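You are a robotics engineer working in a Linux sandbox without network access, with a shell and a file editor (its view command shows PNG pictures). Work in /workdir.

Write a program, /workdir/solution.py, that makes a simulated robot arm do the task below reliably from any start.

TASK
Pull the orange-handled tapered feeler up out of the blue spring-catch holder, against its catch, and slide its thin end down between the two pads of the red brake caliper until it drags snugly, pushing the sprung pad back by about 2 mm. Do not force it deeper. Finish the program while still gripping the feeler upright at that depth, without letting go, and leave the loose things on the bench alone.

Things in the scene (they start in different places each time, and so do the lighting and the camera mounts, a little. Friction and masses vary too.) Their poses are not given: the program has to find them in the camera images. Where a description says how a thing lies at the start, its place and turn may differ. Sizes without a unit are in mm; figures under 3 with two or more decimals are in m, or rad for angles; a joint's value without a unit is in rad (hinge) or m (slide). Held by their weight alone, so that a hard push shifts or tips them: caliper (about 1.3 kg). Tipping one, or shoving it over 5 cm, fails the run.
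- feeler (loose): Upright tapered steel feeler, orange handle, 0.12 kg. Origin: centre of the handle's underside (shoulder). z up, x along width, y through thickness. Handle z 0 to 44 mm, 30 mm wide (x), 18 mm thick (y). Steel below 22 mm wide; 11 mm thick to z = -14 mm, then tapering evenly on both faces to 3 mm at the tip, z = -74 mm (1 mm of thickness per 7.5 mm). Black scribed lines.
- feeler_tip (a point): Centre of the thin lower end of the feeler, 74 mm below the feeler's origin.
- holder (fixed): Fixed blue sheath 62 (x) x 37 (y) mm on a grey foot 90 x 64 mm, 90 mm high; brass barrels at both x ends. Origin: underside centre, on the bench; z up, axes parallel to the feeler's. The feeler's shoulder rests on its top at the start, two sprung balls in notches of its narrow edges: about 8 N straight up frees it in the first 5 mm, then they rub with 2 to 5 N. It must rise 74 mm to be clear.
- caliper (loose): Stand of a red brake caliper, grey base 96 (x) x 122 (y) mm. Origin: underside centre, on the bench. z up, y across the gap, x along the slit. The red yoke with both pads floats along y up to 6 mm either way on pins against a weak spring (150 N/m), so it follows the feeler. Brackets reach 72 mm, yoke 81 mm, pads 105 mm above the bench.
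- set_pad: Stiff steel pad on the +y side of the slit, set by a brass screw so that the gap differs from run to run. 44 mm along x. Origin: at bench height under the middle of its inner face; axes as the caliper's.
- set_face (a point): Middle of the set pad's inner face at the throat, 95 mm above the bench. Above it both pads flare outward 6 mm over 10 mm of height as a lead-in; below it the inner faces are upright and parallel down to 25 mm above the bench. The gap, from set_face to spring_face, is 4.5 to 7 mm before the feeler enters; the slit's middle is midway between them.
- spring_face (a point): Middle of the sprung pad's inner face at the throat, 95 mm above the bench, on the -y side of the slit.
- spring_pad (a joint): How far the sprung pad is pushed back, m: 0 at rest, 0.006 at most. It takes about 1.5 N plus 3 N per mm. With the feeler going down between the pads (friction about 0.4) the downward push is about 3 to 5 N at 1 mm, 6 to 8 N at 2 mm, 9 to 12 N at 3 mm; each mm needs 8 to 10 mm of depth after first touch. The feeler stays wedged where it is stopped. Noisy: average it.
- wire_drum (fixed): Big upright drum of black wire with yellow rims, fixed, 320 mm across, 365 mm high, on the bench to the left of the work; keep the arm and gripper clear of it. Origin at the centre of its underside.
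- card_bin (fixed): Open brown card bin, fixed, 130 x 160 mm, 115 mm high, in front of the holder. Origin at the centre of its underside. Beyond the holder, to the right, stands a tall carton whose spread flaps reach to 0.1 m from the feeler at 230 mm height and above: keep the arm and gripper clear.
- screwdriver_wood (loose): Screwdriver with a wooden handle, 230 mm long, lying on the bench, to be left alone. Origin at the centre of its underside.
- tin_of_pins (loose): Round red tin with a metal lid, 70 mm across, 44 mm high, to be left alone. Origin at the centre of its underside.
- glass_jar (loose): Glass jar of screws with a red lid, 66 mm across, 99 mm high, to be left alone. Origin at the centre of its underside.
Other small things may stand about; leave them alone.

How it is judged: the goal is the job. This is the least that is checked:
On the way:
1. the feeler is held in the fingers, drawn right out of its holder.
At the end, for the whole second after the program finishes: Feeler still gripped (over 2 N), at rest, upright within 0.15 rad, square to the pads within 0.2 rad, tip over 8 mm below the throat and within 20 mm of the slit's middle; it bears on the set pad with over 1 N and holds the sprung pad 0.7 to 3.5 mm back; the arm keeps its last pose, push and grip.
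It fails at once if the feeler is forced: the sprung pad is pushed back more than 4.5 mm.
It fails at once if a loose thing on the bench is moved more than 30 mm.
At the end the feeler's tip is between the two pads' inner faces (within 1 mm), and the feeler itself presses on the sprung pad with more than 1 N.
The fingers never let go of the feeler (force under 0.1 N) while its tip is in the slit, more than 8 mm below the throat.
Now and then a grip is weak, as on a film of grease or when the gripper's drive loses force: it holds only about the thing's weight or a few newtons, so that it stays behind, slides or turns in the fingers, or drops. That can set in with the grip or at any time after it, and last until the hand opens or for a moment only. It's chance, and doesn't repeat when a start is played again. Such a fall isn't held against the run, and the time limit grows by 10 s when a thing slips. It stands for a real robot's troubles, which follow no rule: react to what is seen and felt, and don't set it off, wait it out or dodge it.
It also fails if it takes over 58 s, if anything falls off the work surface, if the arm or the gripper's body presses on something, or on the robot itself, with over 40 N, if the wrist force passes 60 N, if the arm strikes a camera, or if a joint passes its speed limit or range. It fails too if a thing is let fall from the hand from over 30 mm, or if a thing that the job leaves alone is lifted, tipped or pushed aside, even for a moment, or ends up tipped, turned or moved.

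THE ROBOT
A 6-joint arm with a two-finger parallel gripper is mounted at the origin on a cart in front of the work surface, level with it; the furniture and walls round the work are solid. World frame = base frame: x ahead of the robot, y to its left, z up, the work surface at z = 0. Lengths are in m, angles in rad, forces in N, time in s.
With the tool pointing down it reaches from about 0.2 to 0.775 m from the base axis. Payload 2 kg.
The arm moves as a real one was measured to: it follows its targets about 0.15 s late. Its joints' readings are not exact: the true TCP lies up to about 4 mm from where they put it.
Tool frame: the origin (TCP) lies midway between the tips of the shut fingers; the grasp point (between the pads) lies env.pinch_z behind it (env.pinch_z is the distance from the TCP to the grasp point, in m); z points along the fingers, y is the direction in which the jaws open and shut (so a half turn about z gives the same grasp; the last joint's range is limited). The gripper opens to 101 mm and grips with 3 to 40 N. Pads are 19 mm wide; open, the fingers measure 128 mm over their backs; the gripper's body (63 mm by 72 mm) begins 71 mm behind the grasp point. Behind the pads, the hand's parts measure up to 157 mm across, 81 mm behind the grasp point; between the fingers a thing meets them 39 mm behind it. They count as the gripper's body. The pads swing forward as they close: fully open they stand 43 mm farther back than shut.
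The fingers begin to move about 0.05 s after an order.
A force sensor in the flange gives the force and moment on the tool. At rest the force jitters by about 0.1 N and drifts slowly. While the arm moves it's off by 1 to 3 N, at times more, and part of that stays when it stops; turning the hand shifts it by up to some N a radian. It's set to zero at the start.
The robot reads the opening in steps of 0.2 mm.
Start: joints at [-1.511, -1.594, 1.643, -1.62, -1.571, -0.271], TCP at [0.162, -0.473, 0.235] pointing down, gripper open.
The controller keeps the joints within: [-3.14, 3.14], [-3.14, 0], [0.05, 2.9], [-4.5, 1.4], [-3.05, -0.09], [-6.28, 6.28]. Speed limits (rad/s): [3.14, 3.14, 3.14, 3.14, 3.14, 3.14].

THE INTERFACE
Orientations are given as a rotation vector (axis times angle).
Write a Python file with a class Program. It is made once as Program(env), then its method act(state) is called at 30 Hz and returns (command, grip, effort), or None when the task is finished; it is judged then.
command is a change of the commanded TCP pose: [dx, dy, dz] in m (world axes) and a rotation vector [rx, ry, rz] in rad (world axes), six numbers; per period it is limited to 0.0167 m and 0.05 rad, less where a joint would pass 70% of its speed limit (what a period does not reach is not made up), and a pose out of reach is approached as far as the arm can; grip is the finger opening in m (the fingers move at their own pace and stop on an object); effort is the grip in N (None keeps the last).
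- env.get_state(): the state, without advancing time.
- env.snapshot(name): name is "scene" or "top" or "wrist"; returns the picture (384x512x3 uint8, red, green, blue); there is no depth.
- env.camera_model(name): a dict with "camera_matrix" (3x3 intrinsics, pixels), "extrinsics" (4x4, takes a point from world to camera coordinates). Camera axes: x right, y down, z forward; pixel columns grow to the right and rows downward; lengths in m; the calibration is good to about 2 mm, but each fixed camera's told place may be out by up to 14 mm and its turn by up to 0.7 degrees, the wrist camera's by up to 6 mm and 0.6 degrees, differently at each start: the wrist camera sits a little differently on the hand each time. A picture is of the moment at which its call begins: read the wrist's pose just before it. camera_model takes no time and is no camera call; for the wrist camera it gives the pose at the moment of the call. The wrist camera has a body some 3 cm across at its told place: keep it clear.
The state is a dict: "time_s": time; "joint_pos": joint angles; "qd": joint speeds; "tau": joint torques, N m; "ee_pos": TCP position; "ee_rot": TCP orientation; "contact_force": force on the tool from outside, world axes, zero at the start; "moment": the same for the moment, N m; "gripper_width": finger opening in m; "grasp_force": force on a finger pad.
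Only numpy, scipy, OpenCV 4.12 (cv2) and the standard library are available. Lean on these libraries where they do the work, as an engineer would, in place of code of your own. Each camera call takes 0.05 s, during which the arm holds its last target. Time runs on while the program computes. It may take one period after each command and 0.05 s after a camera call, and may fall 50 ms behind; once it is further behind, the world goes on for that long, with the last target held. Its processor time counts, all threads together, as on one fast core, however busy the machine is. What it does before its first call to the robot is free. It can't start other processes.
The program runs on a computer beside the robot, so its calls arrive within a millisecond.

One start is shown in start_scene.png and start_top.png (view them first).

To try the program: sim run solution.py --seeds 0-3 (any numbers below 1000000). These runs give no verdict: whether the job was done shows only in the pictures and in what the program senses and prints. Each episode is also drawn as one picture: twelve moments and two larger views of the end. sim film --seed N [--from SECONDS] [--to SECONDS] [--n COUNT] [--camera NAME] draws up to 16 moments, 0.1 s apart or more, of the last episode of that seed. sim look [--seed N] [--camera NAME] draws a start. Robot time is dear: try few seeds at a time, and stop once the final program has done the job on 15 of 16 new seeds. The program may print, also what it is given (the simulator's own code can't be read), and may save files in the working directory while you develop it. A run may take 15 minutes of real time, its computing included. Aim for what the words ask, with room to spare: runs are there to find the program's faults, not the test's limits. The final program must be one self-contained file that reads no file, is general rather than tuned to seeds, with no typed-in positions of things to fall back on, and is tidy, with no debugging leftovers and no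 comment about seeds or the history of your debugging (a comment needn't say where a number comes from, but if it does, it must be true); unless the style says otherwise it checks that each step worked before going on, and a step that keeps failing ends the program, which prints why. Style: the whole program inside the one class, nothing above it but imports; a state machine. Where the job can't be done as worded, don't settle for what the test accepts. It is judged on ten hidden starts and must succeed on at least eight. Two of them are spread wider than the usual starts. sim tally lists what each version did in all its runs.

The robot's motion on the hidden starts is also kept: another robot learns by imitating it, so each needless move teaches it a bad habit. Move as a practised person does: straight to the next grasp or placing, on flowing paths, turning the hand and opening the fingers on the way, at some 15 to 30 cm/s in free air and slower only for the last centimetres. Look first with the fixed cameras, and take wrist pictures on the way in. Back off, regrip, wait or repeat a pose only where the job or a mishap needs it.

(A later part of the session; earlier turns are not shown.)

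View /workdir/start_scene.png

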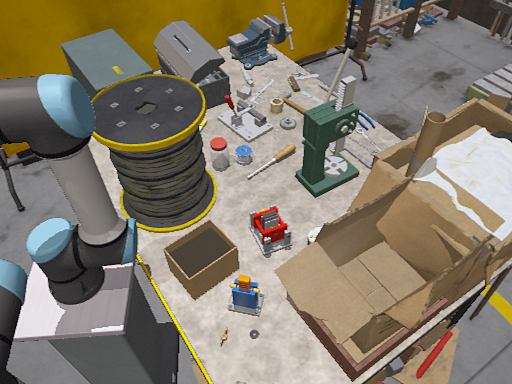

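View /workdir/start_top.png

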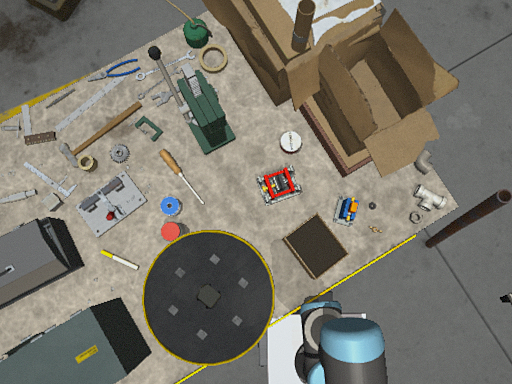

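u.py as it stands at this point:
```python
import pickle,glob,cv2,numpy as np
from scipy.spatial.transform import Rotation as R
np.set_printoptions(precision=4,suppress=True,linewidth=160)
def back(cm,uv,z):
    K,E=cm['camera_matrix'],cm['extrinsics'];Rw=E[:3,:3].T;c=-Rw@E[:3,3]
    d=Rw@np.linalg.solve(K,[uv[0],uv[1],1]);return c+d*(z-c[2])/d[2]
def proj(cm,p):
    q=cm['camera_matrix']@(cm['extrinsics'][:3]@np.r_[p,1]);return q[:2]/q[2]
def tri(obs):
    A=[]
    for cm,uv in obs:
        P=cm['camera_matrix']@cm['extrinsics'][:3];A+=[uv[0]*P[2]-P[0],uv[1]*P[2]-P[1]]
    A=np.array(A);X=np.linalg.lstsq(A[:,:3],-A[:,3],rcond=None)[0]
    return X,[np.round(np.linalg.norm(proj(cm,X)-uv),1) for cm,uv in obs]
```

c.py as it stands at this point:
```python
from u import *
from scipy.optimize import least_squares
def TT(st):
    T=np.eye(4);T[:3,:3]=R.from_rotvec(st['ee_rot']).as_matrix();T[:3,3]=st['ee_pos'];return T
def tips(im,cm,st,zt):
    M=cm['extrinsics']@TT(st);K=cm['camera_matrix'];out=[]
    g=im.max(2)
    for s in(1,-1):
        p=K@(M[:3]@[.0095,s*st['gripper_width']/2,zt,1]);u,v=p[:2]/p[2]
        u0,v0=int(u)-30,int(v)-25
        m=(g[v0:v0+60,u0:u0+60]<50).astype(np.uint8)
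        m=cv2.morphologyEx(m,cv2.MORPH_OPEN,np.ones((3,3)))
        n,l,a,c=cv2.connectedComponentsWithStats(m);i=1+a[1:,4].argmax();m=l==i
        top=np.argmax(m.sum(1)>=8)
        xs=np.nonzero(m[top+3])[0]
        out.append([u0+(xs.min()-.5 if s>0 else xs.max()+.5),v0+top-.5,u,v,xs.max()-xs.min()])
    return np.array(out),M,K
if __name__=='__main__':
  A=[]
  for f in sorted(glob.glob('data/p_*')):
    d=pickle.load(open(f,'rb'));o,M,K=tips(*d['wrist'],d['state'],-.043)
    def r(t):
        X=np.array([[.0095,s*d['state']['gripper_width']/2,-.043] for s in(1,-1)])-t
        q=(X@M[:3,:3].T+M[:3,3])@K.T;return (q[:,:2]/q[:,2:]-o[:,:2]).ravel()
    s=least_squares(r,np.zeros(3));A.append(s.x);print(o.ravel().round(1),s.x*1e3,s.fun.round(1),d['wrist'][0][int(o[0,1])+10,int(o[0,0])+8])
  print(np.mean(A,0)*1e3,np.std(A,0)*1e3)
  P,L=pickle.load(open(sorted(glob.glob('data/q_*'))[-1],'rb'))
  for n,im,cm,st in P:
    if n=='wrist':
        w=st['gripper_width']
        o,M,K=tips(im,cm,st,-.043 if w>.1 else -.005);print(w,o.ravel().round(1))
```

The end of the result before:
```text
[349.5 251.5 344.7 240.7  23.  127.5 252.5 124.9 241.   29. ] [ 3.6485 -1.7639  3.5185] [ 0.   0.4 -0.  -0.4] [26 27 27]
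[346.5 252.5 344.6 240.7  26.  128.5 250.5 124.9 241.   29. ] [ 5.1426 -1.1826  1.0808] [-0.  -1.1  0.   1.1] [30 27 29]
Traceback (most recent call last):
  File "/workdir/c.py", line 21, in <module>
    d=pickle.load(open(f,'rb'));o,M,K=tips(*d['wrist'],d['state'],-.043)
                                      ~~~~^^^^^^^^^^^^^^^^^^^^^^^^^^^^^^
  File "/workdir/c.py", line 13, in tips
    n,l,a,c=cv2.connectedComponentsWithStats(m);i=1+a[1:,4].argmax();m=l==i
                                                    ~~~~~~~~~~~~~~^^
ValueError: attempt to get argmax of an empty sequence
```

```bash
cd /workdir; sed -i 's/m=(g\[v0:v0+60,u0:u0+60\]<50).astype(np.uint8)/r=g[v0:v0+60,u0:u0+60];m=(r<np.percentile(r,6)+22).astype(np.uint8)/' c.py; python3 c.py
```

```text
[349.5 251.5 344.7 240.7  23.  127.5 252.5 124.9 241.   29. ] [ 3.6485 -1.7639  3.5185] [ 0.   0.4 -0.  -0.4] [26 27 27]
[346.5 252.5 344.6 240.7  26.  128.5 250.5 124.9 241.   29. ] [ 5.1426 -1.1826  1.0808] [-0.  -1.1  0.   1.1] [30 27 29]
[336.5 249.5 344.7 240.7  30.  115.5 249.5 124.9 241.   21. ] [3.0361 3.9692 2.444 ] [-0.  -0.1  0.   0.1] [57 54 52]
[347.5 245.5 344.7 240.7  25.  122.5 245.5 124.9 241.   28. ] [-0.2211 -0.2919  3.9672] [-0.  -0.1  0.   0.1] [36 35 34]
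[343.5 236.5 344.7 240.7  28.  127.5 237.5 124.9 241.   27. ] [-0.1054 -0.1811 -3.023 ] [ 0.   0.4 -0.  -0.4] [53 50 50]
[342.5 245.5 344.6 240.7  30.  120.5 245.5 124.9 241.   26. ] [0.9802 1.4102 2.2486] [-0.  -0.1  0.   0.1] [26 27 28]
[347.5 233.5 344.6 240.7  25.  129.5 231.5 124.9 241.   29. ] [-2.8019 -1.6532 -2.6838] [-0.  -1.1  0.   1.1] [31 29 30]
[351.5 248.5 344.7 240.7  21.  125.5 248.5 124.9 241.   30. ] [ 0.5958 -1.8896  5.1052] [-0.  -0.1  0.   0.1] [27 24 26]
[341.5 248.5 344.6 240.7  30.  119.5 246.5 124.9 241.   25. ] [1.8018 1.8613 2.6373] [-0.  -1.1  0.   1.1] [32 28 31]
[351.5 245.5 344.6 240.7  21.  128.5 244.5 124.9 241.   29. ] [ 0.3684 -2.4816  2.7372] [-0.  -0.6  0.   0.6] [57 55 54]
[335.5 247.5 344.7 240.7  28.  119.5 248.5 124.9 241.   25. ] [ 4.535   3.5609 -0.8291] [ 0.   0.4 -0.  -0.4] [32 31 32]
[347.5 251.5 344.6 240.7  25.  131.5 250.5 124.9 241.   28. ] [ 5.8043 -2.0484 -0.2195] [-0.  -0.6  0.   0.6] [31 29 31]
[ 1.8987 -0.0576  1.4153] [2.4593 2.1435 2.4811]
0.100868 [342.5 245.5 344.6 240.7  30.  120.5 245.5 124.9 241.   26. ]
0.049933 [281.5 207.5 282.8 202.2  23.  189.5 208.5 193.6 202.3  24. ]
0.049933 [281.5 207.5 282.7 202.2  23.  189.5 208.5 193.6 202.3  24. ]
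0.049933 [281.5 207.5 282.8 202.2  23.  189.5 208.5 193.6 202.3  24. ]
0.018036 [252.5 202.5 254.3 202.2  22.  219.5 202.5 222.1 202.2  23. ]
0.018036 [252.5 202.5 254.3 202.2  22.  219.5 202.5 222.  202.2  23. ]
0.018036 [252.5 201.5 254.3 202.2  22.  219.5 202.5 222.  202.2  23. ]
0.018036 [251.5 201.5 254.3 202.2  23.  219.5 202.5 222.  202.2  22. ]
```

```bash
cd /workdir; cat > f.py <<'E'
from c import *
import itertools
P,L=pickle.load(open(sorted(glob.glob('data/q_*'))[-1],'rb'))
t=np.array([.98-1.9,1.41,2.25-1.4])*1e-3
def cam(i):
    n,im,cm,st=P[i];E=cm['extrinsics'].copy();E[:3,3]-=E[:3,:3]@TT(st)[:3,:3]@t
    return dict(camera_matrix=cm['camera_matrix'],extrinsics=E)
def mask(im,c):
    r,g,b=[im[...,i].astype(float) for i in range(3)]
    if c=='red': return (r>1.9*g)&(r>1.9*b)&(r>45)&(g<1.35*b+5)
    if c=='blue': return (b>1.7*r)&(b>1.25*g)&(b>40)
    if c=='orange': return (r>1.25*g)&(g>1.35*b)&(r>2.2*b)&(r>70)
A=np.linspace(0,2*np.pi,48,endpoint=False);N=np.c_[np.cos(A),np.sin(A)]
def box(hx,hy,z0,z1): return np.array(list(itertools.product((-hx,hx),(-hy,hy),(z0,z1))))
def sup(i,c,p):
    m=mask(P[i][1],c).astype(np.uint8);n,l=cv2.connectedComponents(cv2.dilate(m,np.ones((3,3))))
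    uv=proj(cam(i),p);ys,xs=np.nonzero(m);j=np.argmin(np.hypot(xs-uv[0],ys-uv[1]));k=l[ys,xs]==l[ys[j],xs[j]]
    return (np.c_[xs[k],ys[k]]@N.T).max(0)+.3
def pm(i,X,x):
    cm=cam(i);W=X@R.from_euler('z',x[2]).as_matrix().T+[x[0],x[1],0];q=(W@cm['extrinsics'][:3,:3].T+cm['extrinsics'][:3,3])@cm['camera_matrix'].T
    return q[:,:2]/q[:,2:]
for c,views,x0 in [('red',[3,8,9,10],[.521,.267,.25,.038,.038,.04,.081]),('blue',[3,4,5,8,9,10],[.596,.135,-.2,.031,.0185,.006,.09]),('orange',[3,4,5,8,9,10],[.596,.135,-.2,.015,.009,.09,.134])]:
    S={i:sup(i,c,[x0[0],x0[1],x0[6]]) for i in views}
    f=lambda x,vs=views:np.concatenate([(pm(i,box(*x[3:]),x)@N.T).max(0)-S[i] for i in vs])
    s=least_squares(f,x0,loss='soft_l1',x_scale=[1,1,30,1,1,1,1]);print(c,s.x,s.fun.std())
    for i in views:
        s2=least_squares(lambda x:f(np.r_[x,s.x[3:]],[i]),x0[:3],loss='soft_l1');print('  ',i,s2.x,s2.fun.std().round(2))
    if c=='red': X=s.x
k=2040/1932/6
def px(i,x,y):
    o={3:(300,40,0,0),8:(220,50,966,0),9:(180,50,0,966),10:(180,70,966,966)}[i]
    return cam(i),np.array([o[0]+(x-o[2])*k-.42,o[1]+(y-o[3])*k-.42])
loc=lambda p:R.from_euler('z',-X[2]).apply(p-[X[0],X[1],0])
for nm,o,z in [('set throat near',[(3,553,455),(8,1590,410)],.095),('set throat far',[(3,570,685),(8,1635,665)],.095),('spr throat near',[(3,520,468),(8,1557,422)],.095),('spr far',[(3,538,705),(8,1592,688),(9,492,1697)],.095),('spr top far',[(3,520,725),(8,1567,708),(9,455,1725)],.105),('set top far',[(3,635,700),(8,1690,680),(9,583,1696),(10,1585,1783)],.105),('knob',[(3,775,455),(8,1855,410),(9,787,1410),(10,1825,1412)],.06)]:
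    ob=[px(*a) for a in o];print(nm,loc(tri(ob)[0]),[loc(back(c,u,z))[:2] for c,u in ob])
E
python3 f.py
```

```text
red [0.5221 0.2858 0.2516 0.0386 0.0388 0.0261 0.0834] 0.47512506498166623
   3 [0.5227 0.286  0.2546] 0.32
   8 [0.5222 0.286  0.2499] 0.34
   9 [0.522  0.2858 0.2534] 0.35
   10 [0.5216 0.2857 0.2491] 0.4
blue [ 0.5893  0.1356 -0.2067  0.0309  0.0175  0.0163  0.0877] 6.581568541663529
   3 [ 0.5905  0.1353 -0.2168] 0.27
   4 [ 0.5896  0.1353 -0.216 ] 0.29
   5 [ 0.5921  0.1457 -0.0291] 6.03
   8 [ 0.5889  0.1354 -0.2006] 2.54
   9 [ 0.5885  0.1353 -0.173 ] 3.3
   10 [ 0.5879  0.1352 -0.1813] 3.49
orange [ 0.5872  0.1351 -0.2142  0.0132  0.0079  0.0959  0.1373] 0.8338060732052203
   3 [ 0.5877  0.1353 -0.2213] 0.41
   4 [ 0.5873  0.1352 -0.2204] 0.47
   5 [ 0.587   0.1351 -0.2267] 0.57
   8 [ 0.5876  0.1351 -0.2152] 0.44
   9 [ 0.5875  0.1355 -0.1583] 1.31
   10 [ 0.5869  0.1351 -0.2147] 0.36
set throat near [-0.022   0.0033  0.0984] [array([-0.0206,  0.0045]), array([-0.0213,  0.0039])]
set throat far [0.023  0.0044 0.0947] [array([0.0228, 0.0043]), array([0.0231, 0.0044])]
spr throat near [-0.0208 -0.0017  0.0967] [array([-0.0197, -0.0012]), array([-0.0207, -0.0014])]
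spr far [ 0.0223 -0.0036  0.1005] [array([ 0.0252, -0.0016]), array([ 0.0254, -0.0032]), array([ 0.0241, -0.0037])]
spr top far [ 0.0216 -0.0093  0.1082] [array([ 0.0234, -0.0083]), array([ 0.0232, -0.0089]), array([ 0.0228, -0.0096])]
set top far [0.0216 0.0103 0.1085] [array([0.0237, 0.0117]), array([0.0233, 0.011 ]), array([0.023 , 0.0103]), array([0.0236, 0.0101])]
knob [-0.0032  0.0512  0.0725] [array([0.0022, 0.0575]), array([0.001 , 0.0541]), array([0.0012, 0.0531]), array([0.0008, 0.0528])]
```

```bash
cd /workdir; cat > solution.py <<'E'
import itertools

import cv2
import numpy as np
from scipy.optimize import least_squares
from scipy.spatial.transform import Rotation


class Program:
    """Draws the feeler from its holder and slides it between the caliper's pads.

    A state machine: each state is a generator that yields one command per period and
    returns the next state (None ends the program). Hand poses are (x, y, z, yaw) with the
    tool pointing down; poses of things are (x, y, z, yaw) of their origin.
    """

    DT = 1 / 30

    # Dimensions, m.
    HOLDER_TOP = 0.090
    HANDLE_HEIGHT = 0.044
    BLADE = 0.074
    THROAT = 0.095
    PAD_TOP = 0.105
    DRUM_RADIUS, DRUM_HEIGHT = 0.160, 0.365
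    FINGERTIP_X, FINGERTIP_Z = 0.0076, -0.0444  # tool frame, camera-side corner, hand open

    # Coloured boxes (colour, centre, half size); the first colour is the one whose outline is fitted.
    HOLDER = (("blue", (0, 0, 0.054), (0.031, 0.018, 0.036)),
              ("orange", (0, 0, 0.112), (0.015, 0.009, 0.022)))
    CALIPER = (("red", (0, 0.0335, 0.052), (0.0386, 0.0053, 0.029)),
               ("red", (0, -0.0335, 0.052), (0.0386, 0.0053, 0.029)),
               ("red", (0.032, 0, 0.062), (0.004, 0.030, 0.004)),
               ("red", (-0.032, 0, 0.062), (0.004, 0.030, 0.004)),
               ("brass", (0, 0.052, 0.065), (0.008, 0.005, 0.008)))
    # Ranges of hue (degrees), least saturation and least value (0 to 255).
    COLOURS = {"red": (-14, 10, 130, 40), "orange": (13, 36, 140, 60), "brass": (37, 56, 120, 110),
               "yellow": (42, 62, 140, 90), "blue": (200, 235, 110, 35), "card": (25, 46, 85, 50)}

    GRIP_HEIGHT = 0.024  # grasp point above the feeler's shoulder
    OPENING = 0.045
    EFFORT = 40.0
    SPEED, ACCEL, TURN_RATE = 0.28, 0.7, 1.2

    def __init__(self, env):
        self.env = env
        angles = np.linspace(0, 2 * np.pi, 48, endpoint=False)
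        self.normals = np.c_[np.cos(angles), np.sin(angles)]
        self.corners = np.array(list(itertools.product((-1, 1), repeat=3)), float)
        self.mount_error = np.zeros(3)
        self.speed = 0.0
        self.now = None
        self.steps = self.survey()

    def act(self, state):
        self.now = state
        while self.steps is not None:
            try:
                return next(self.steps)
            except StopIteration as finished:
                self.steps = finished.value() if finished.value else None
        return None

    @staticmethod
    def give_up(why):
        print("Stopped:", why)

    # ------------------------------------------------------------------ states

    def survey(self):
        self.target = self.hand_pose()
        self.opening = self.now["gripper_width"]
        top = self.picture("top")
        self.holder = self.search(top, self.HOLDER)
        self.caliper = self.search(top, self.CALIPER)
        if self.holder is None or self.caliper is None:
            return self.give_up("the holder or the caliper is not to be seen")
        self.calibrate_wrist()
        self.choose_sides(top)
        self.holder_views, self.caliper_views = [], []
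        yield self.command(self.target)
        return self.reach

    def grasp_pose(self):
        z = self.holder[2] + self.HOLDER_TOP + self.GRIP_HEIGHT - self.env.pinch_z
        return np.r_[self.holder[:2], z, self.nearest_yaw(self.holder[3], self.pick_yaw)]

    def reach(self):
        self.opening = self.OPENING
        start, goal = self.target[:3], self.grasp_pose()[:3]
        inside = np.r_[0.8 * np.hypot(*start[:2]) * goal[:2] / np.hypot(*goal[:2]), start[2] + 0.02]
        path = self.join(self.curve([start, inside, goal + [0, 0, 0.17], goal + [0, 0, 0.05]]), [goal])
        looks = [0.22, 0.15, 0.095]
        for left in self.travel(path, self.grasp_pose, turn_done=0.13, creep=0.04):
            yield self.step
            if looks and left < looks[0]:
                looks.pop(0)
                self.holder = self.observe(self.HOLDER, self.holder, self.holder_views)
        yield from self.settle()
        return self.grasp

    def grasp(self):
        self.opening = 0.0
        for _ in range(20):
            yield self.command(self.target)
        self.picture("wrist")
        return self.pull

    def pull(self):
        start = self.target.copy()
        goal = start + [0, 0, 0.084, 0]
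        looks = [0.07, 0.025]
        for left in self.travel(self.join([start[:3]], [goal[:3]]), lambda: goal, speed=0.08):
            yield self.step
            if looks and left < looks[0]:
                looks.pop(0)
                self.picture("wrist")
        self.picture("wrist")
        return self.carry

    def entry_pose(self):
        drop = self.BLADE + self.GRIP_HEIGHT - self.env.pinch_z
        return np.r_[self.caliper[:2], self.caliper[2] + self.PAD_TOP + 0.004 + drop,
                     self.nearest_yaw(self.caliper[3], self.place_yaw)]

    def carry(self):
        start, goal = self.target[:3], self.entry_pose()[:3]
        up = goal[2] + 0.035
        path = self.curve([start, np.r_[start[:2], up], np.r_[goal[:2], up], np.r_[goal[:2], up], goal])
        looks = [0.11, 0.06, 0.025]
        for left in self.travel(path, self.entry_pose, turn_done=0.03, creep=0.02):
            yield self.step
            if looks and left < looks[0]:
                looks.pop(0)
                self.caliper = self.observe(self.CALIPER, self.caliper, self.caliper_views)
        yield from self.settle()
        self.picture("wrist")
        return self.insert

    def insert(self):
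        f0 = []
        z0 = self.target[2]
        f = 0
        while z0 - self.target[2] < 0.066:
            yield self.command(self.target - [0, 0, 0.015 * self.DT, 0])
            f0.append(self.now["contact_force"][2])
            if len(f0) > 40 and np.mean(f0[-5:]) - np.mean(f0[10:40]) > 8:
                break
        for _ in range(20):
            yield self.command(self.target)
        self.picture("wrist")
        return None

    # ------------------------------------------------------------------ motion

    def hand_pose(self):
        x_axis = Rotation.from_rotvec(self.now["ee_rot"]).apply([1, 0, 0])
        return np.r_[self.now["ee_pos"], np.arctan2(x_axis[1], x_axis[0])]

    def command(self, pose):
        change = pose - self.target
        self.target = np.array(pose)
        return np.r_[change[:3], 0, 0, change[3]], self.opening, self.EFFORT

    @staticmethod
    def nearest_yaw(yaw, near):
        """The yaw, give or take half turns, that lies nearest to another."""
        return yaw + np.pi * np.round((near - yaw) / np.pi)

    @staticmethod
    def curve(controls):
        u = np.linspace(0, 1, 100)[:, None]
        points = [np.array(p) for p in controls]
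        while len(points) > 1:
            points = [a * (1 - u) + b * u for a, b in zip(points, points[1:])]
        return points[0]

    @staticmethod
    def join(a, b):
        return np.vstack([a, b])

    def travel(self, path, goal, speed=SPEED, turn_done=0.0, creep=0.0):
        arc = np.r_[0, np.cumsum(np.linalg.norm(np.diff(path, axis=0), axis=1))]
        length, yaw = arc[-1], self.target[3]
        end = np.r_[path[-1], goal()[3]]
        turn_length = max(length - turn_done, length / 2)
        turn_speed = self.TURN_RATE * turn_length / max(abs(end[3] - yaw), 1e-6)
        shift, s, v = np.zeros(4), 0.0, 0.0
        while s < length or np.abs(goal() - end - shift).max() > 3e-4:
            left = length - s
            v = min(v + self.ACCEL * self.DT, speed, turn_speed if s < turn_length else speed,
                    np.sqrt(2 * 0.3 * left) + 0.005,
                    np.sqrt(0.09 ** 2 + 2 * 0.5 * max(left - creep, 0)) if creep else speed)
            s = min(s + v * self.DT, length)
            limit = np.array([0.003, 0.003, 0.003, 0.01])
            shift += np.clip(0.25 * (goal() - end - shift), -limit, limit)
            point = [np.interp(s, arc, axis) for axis in path.T]
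            self.step = self.command(np.r_[point, yaw + (end[3] - yaw) * min(s / turn_length, 1)] + shift)
            yield length - s

    def settle(self):
        for _ in range(12):
            if np.linalg.norm(self.now["ee_pos"] - self.target[:3]) < 0.001:
                return
            yield self.command(self.target)

    def choose_sides(self, top):
        camera = self.camera_in_hand

        def camera_over(thing, yaw):
            return thing[:2] + Rotation.from_euler("xz", [np.pi, yaw]).apply(camera)[:2]

        inward = np.arctan2(self.holder[1], self.holder[0]) - np.pi
        self.pick_yaw = self.nearest_yaw(self.holder[3], inward)
        self.place_yaw = self.nearest_yaw(self.caliper[3], self.pick_yaw)
        self.drum = self.find_drum(top)
        gap = np.linalg.norm(camera_over(self.caliper, self.place_yaw) - self.drum) - self.DRUM_RADIUS
        if gap < 0.045:
            self.place_yaw += np.pi
            if not self.carton_near(top, camera_over(self.holder, self.pick_yaw + np.pi)):
                self.pick_yaw += np.pi

    # ------------------------------------------------------------------ vision

    def picture(self, name):
        """A picture in HSV with its projection matrix, and the hand's pose at that moment."""
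        state = self.env.get_state()
        model = self.env.camera_model(name)
        image = self.env.snapshot(name)
        hand = np.eye(4)
        hand[:3, :3] = Rotation.from_rotvec(state["ee_rot"]).as_matrix()
        hand[:3, 3] = state["ee_pos"]
        extrinsics = np.array(model["extrinsics"])
        if name == "wrist":
            extrinsics[:3, 3] -= extrinsics[:3, :3] @ hand[:3, :3] @ self.mount_error
        return {"hsv": cv2.cvtColor(image, cv2.COLOR_RGB2HSV), "hand": hand,
                "P": np.array(model["camera_matrix"]) @ extrinsics[:3]}

    @staticmethod
    def project(P, points):
        q = np.asarray(points) @ P[:, :3].T + P[:, 3]
        return q[..., :2] / q[..., 2:]

    @staticmethod
    def unproject(P, pixels, z):
        """Where pixels lie on the level plane at height z."""
        plane = np.c_[P[:, :2], P[:, 2] * z + P[:, 3]]
        return cv2.perspectiveTransform(np.reshape(pixels, (-1, 1, 2)).astype(float), np.linalg.inv(plane))[:, 0]

    def mask(self, hsv, colour):
        low, high, saturation, value = self.COLOURS[colour]
        hue = (2 * hsv[..., 0].astype(np.int16) - low) % 360
        return ((hue <= high - low) & (hsv[..., 1] >= saturation) & (hsv[..., 2] >= value)).astype(np.uint8)

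    def box_corners(self, boxes, pose):
        local = np.array([np.add(centre, self.corners * half) for _, centre, half in boxes])
        c, s = np.cos(pose[3]), np.sin(pose[3])
        return local @ np.array([[c, s, 0], [-s, c, 0], [0, 0, 1]]) + pose[:3]

    def match(self, view, model, pose, reach):
        """Slides a drawing of the model up to reach pixels; returns the best score and pose."""
        colours = list(dict.fromkeys(box[0] for box in model))
        pixels = self.project(view["P"], self.box_corners(model, pose))
        corner = np.floor(pixels.min((0, 1))).astype(int) - 3
        size = np.ceil(pixels.max((0, 1))).astype(int) + 4 - corner
        if size.max() > 300:
            return 0.0, pose
        drawing = np.zeros((size[1], size[0], len(colours)), np.uint8)
        for box, points in zip(model, pixels):
            hull = cv2.convexHull(np.round((points - corner) * 16).astype(np.int32))
            cv2.fillConvexPoly(drawing, hull, [float(box[0] == c) for c in colours], shift=4)
        window = cv2.warpAffine(view["hsv"], np.c_[np.eye(2), reach - corner], tuple(size + 2 * reach))
        seen = np.dstack([self.mask(window, c) for c in colours])
        scores = cv2.matchTemplate(seen.astype(np.float32), drawing.astype(np.float32), cv2.TM_CCOEFF_NORMED)
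        _, score, _, where = cv2.minMaxLoc(scores)
        z = pose[2] + model[0][1][2]
        centre = self.project(view["P"], np.r_[pose[:2], z]) + where - reach
        return score, np.r_[self.unproject(view["P"], centre, z)[0], pose[2:]]

    def search(self, view, model):
        """Finds a thing anywhere within the arm's reach."""
        blobs = cv2.dilate(self.mask(view["hsv"], model[0][0]), np.ones((3, 3)))
        _, _, stats, centres = cv2.connectedComponentsWithStats(blobs)
        spots = self.unproject(view["P"], centres, model[0][1][2])
        tries = [self.match(view, model, np.r_[spot, 0, yaw], 12)
                 for spot, area in zip(spots[1:], stats[1:, cv2.CC_STAT_AREA])
                 if area > 60 and 0.2 < np.hypot(*spot) < 0.85
                 for yaw in np.radians(np.arange(-180, 180, 12))]
        score, pose = max(tries, key=lambda t: t[0], default=(0, None))
        self.score = score
        if score < 0.4:
            return None
        return self.fit(model, pose, [self.outline(view, model, pose, 2)])[0]

    def outline(self, view, model, pose, margin):
        """How far the model's main colour extends in each direction, near where it is expected."""
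        boxes = [box for box in model if box[0] == model[0][0]]
        pixels = self.project(view["P"], self.box_corners(boxes, pose)).reshape(-1, 2)
        gate = np.zeros(view["hsv"].shape[:2], np.uint8)
        hull = cv2.convexHull(np.round(pixels).astype(np.int32))
        cv2.fillConvexPoly(gate, hull, 1)
        cv2.polylines(gate, [hull], True, 1, 2 * margin + 1)
        seen = cv2.morphologyEx(self.mask(view["hsv"], model[0][0]) & gate, cv2.MORPH_OPEN, np.ones((2, 2)), anchor=(0, 0)) if False else self.mask(view["hsv"], model[0][0]) & gate
        seen = seen & (cv2.boxFilter(seen, -1, (3, 3), normalize=False) >= 4)
        points = cv2.convexHull(cv2.findNonZero(seen))[:, 0]
        return view["P"], (points @ self.normals.T).max(0) + 0.3

    def fit(self, model, pose, outlines):
        """The pose that best explains the outlines, and the last outline's misfit in pixels."""
        boxes = [box for box in model if box[0] == model[0][0]]

        def misfit(p):
            corners = self.box_corners(boxes, p).reshape(-1, 3)
            return np.concatenate([[p[2] / 0.002]] + [
                (self.project(P, corners) @ self.normals.T).max(0) - extent for P, extent in outlines])

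        best = least_squares(misfit, pose, loss="cauchy", x_scale=[1, 1, 1, 30], max_nfev=15, xtol=1e-4)
        return best.x, np.percentile(np.abs(best.fun[-len(self.normals):]), 75)

    def observe(self, model, pose, outlines):
        """Refines a thing's pose with a wrist picture; a poor picture changes nothing."""
        view = self.picture("wrist")
        score, rough = self.match(view, model, pose, 15 if outlines else 45)
        self.note("match", score, rough)
        if score < 0.5:
            return pose
        rough, _ = self.fit(model, rough, [self.outline(view, model, rough, 5)])
        outline = self.outline(view, model, rough, 3)
        better, error = self.fit(model, rough, outlines + [outline])
        self.note("fit", rough, better, error)
        if error > 1.5:
            return pose
        outlines.append(outline)
        return better

    def note(self, *a):
        pass

    def calibrate_wrist(self):
        """Finds the wrist camera's offset from its told place by the open fingertips."""
        view = self.picture("wrist")
        P = view["P"] @ view["hand"]
        self.camera_in_hand = -np.linalg.solve(P[:, :3], P[:, 3])
        tips = np.array([[self.FINGERTIP_X, side * self.now["gripper_width"] / 2, self.FINGERTIP_Z]
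                         for side in (1, -1)])
        expected = self.project(P, tips)
        seen = []
        for u, v in expected.astype(int):
            patch = view["hsv"][v - 25:v + 35, u - 35:u + 35, 2]
            dark = cv2.morphologyEx(np.uint8(patch < np.percentile(patch, 6) + 22), cv2.MORPH_OPEN, np.ones((3, 3)))
            _, labels, stats, _ = cv2.connectedComponentsWithStats(dark)
            finger = labels == 1 + stats[1:, cv2.CC_STAT_AREA].argmax()
            row = np.argmax(finger.sum(1) >= 8)
            columns = np.flatnonzero(finger[row + 3])
            inner = columns[0] - 0.5 if u > expected[:, 0].mean() else columns[-1] + 0.5
            seen.append([u - 35 + inner, v - 25 + row - 0.5])
        best = least_squares(lambda error: (self.project(P, tips - error) - seen).ravel(), np.zeros(3))
        if np.abs(best.x).max() < 0.012:
            self.mount_error = best.x

    def find_drum(self, view):
        """The centre of the drum's upper yellow rim, by a vote on a 5 mm grid."""
        cell, half = 0.005, 1.0
        spots = self.unproject(view["P"], cv2.findNonZero(self.mask(view["hsv"], "yellow")), self.DRUM_HEIGHT)
        votes, _, _ = np.histogram2d(*spots.T, bins=int(2 * half / cell), range=[[-half, half]] * 2)
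        radius = int(self.DRUM_RADIUS / cell)
        ring = cv2.circle(np.zeros((2 * radius + 3,) * 2), (radius + 1,) * 2, radius - 1, 1.0, 2)
        votes = cv2.filter2D(np.minimum(votes, 1), -1, ring)
        return (np.array(np.unravel_index(votes.argmax(), votes.shape)) + 0.5) * cell - half

    def carton_near(self, view, spot):
        """Whether cardboard shows within 6 cm of a spot, at the wrist camera's lowest height."""
        card = cv2.morphologyEx(self.mask(view["hsv"], "card"), cv2.MORPH_OPEN, np.ones((9, 9)))
        height = self.HOLDER_TOP - self.camera_in_hand[2]
        pixels = cv2.findNonZero(card)
        return pixels is not None and np.linalg.norm(self.unproject(view["P"], pixels, height) - spot, axis=1).min() < 0.06
E
cat > off.py <<'E'
from u import *
import time,sys
from solution import Program
class Env:
    pinch_z=.015
    def __init__(s,d): s.d=d
    def get_state(s): return s.d['state']
    def camera_model(s,n): return s.d[n][1]
    def snapshot(s,n): return s.d[n][0]
if __name__=='__main__':
  ims=[]
  for f in sorted(glob.glob('data/p_*')):
    d=pickle.load(open(f,'rb'));p=Program(Env(d));t=time.process_time();p.act(d['state']);t=time.process_time()-t
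    top=p.picture('top');p.search(top,p.HOLDER);s1=p.score;p.search(top,p.CALIPER)
    print(p.holder,p.caliper,round(s1,2),round(p.score,2),p.drum,p.mount_error*1e3,np.round([p.pick_yaw,p.place_yaw],2),round(t,2))
    im=d['top'][0][...,::-1].copy();im[cv2.morphologyEx(p.mask(top['hsv'],'card'),cv2.MORPH_OPEN,np.ones((9,9)))>0]//=2
    im=cv2.resize(im[100:260,180:420],None,fx=2,fy=2)
    for m,x in((p.HOLDER,p.holder),(p.CALIPER,p.caliper)):
        for b in p.project(top['P'],p.box_corners(m,x)): cv2.polylines(im,[cv2.convexHull(np.int32(((b-[180,100])*2+.5)*16))],True,(0,255,0),1,shift=4)
    ims.append(im)
  cv2.imwrite('z.png',np.vstack([np.hstack(ims[i:i+4]) for i in range(0,12,4)]))
E
python3 off.py
```

View /workdir/z.png

```text
[ 0.5594  0.0667 -0.0006 -0.371 ] [ 0.5372  0.2216 -0.0002  0.1686] 0.66 0.8 [0.2475 0.3175] [ 1.7485 -1.7639  2.1185] [-3.51 -2.97] 0.47
[ 0.5232 -0.0976 -0.0007 -0.2848] [ 0.5606  0.2924 -0.0004 -0.3548] 0.72 0.78 [0.2525 0.3175] [ 3.2426 -1.1826 -0.3192] [-3.43 -3.5 ] 0.59
[ 0.6494  0.0947 -0.0005 -2.7557] [ 0.5746  0.2211 -0.0014 -0.0801] 0.69 0.77 [0.2325 0.3275] [1.1361 3.9692 1.044 ] [-2.76 -3.22] 0.62
[ 0.5009 -0.1397 -0.0004 -3.0816] [ 0.6038  0.0935 -0.0007 -0.2467] 0.72 0.76 [0.2425 0.3025] [-2.1211 -0.2919  2.5672] [-3.08 -3.39] 0.49
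[ 0.5573 -0.0049 -0.0006 -0.347 ] [ 0.6417  0.1402 -0.001  -0.2806] 0.62 0.76 [0.2325 0.3175] [-2.0054 -0.1811 -4.423 ] [-3.49 -3.42] 0.58
[ 0.5905  0.1355 -0.0006 -0.2171] [ 0.5237  0.286  -0.0005  0.2687] 0.66 0.77 [0.2425 0.3075] [-0.7149  1.4104  0.9466] [-0.22  0.27] 0.53
[ 0.5602  0.0533 -0.0007 -0.1962] [ 0.5366  0.2171 -0.0011 -0.3931] 0.62 0.76 [0.2425 0.3125] [-4.7019 -1.6532 -4.0838] [-3.34 -3.53] 0.49
[ 0.5522 -0.0252 -0.0004 -0.1299] [ 0.581   0.1828 -0.001  -0.1562] 0.53 0.72 [0.2375 0.3075] [-1.3042 -1.8896  3.7052] [-3.27 -3.3 ] 0.47
[ 0.5631  0.041  -0.0005 -2.9013] [ 0.5583  0.1918 -0.0005 -0.0936] 0.63 0.73 [0.2425 0.3075] [-0.0982  1.8613  1.2373] [-2.9  -3.24] 0.5
[ 0.6985  0.0712 -0.0006 -2.9023] [ 0.6197  0.2228 -0.0009  0.3309] 0.63 0.73 [0.2575 0.3175] [-1.5316 -2.4816  1.3372] [-2.9  -2.81] 0.65
[ 0.4873 -0.0826 -0.0005 -0.2678] [ 0.5594  0.1072 -0.0011  0.258 ] 0.67 0.77 [0.2425 0.3175] [ 2.635   3.5609 -2.2291] [-3.41 -2.88] 0.5
[ 0.5259  0.1045 -0.0006 -0.3468] [ 0.4797  0.303  -0.0015 -0.2908] 0.72 0.75 [0.2275 0.3125] [ 3.9043 -2.0484 -1.6195] [-0.35 -0.29] 0.46
```

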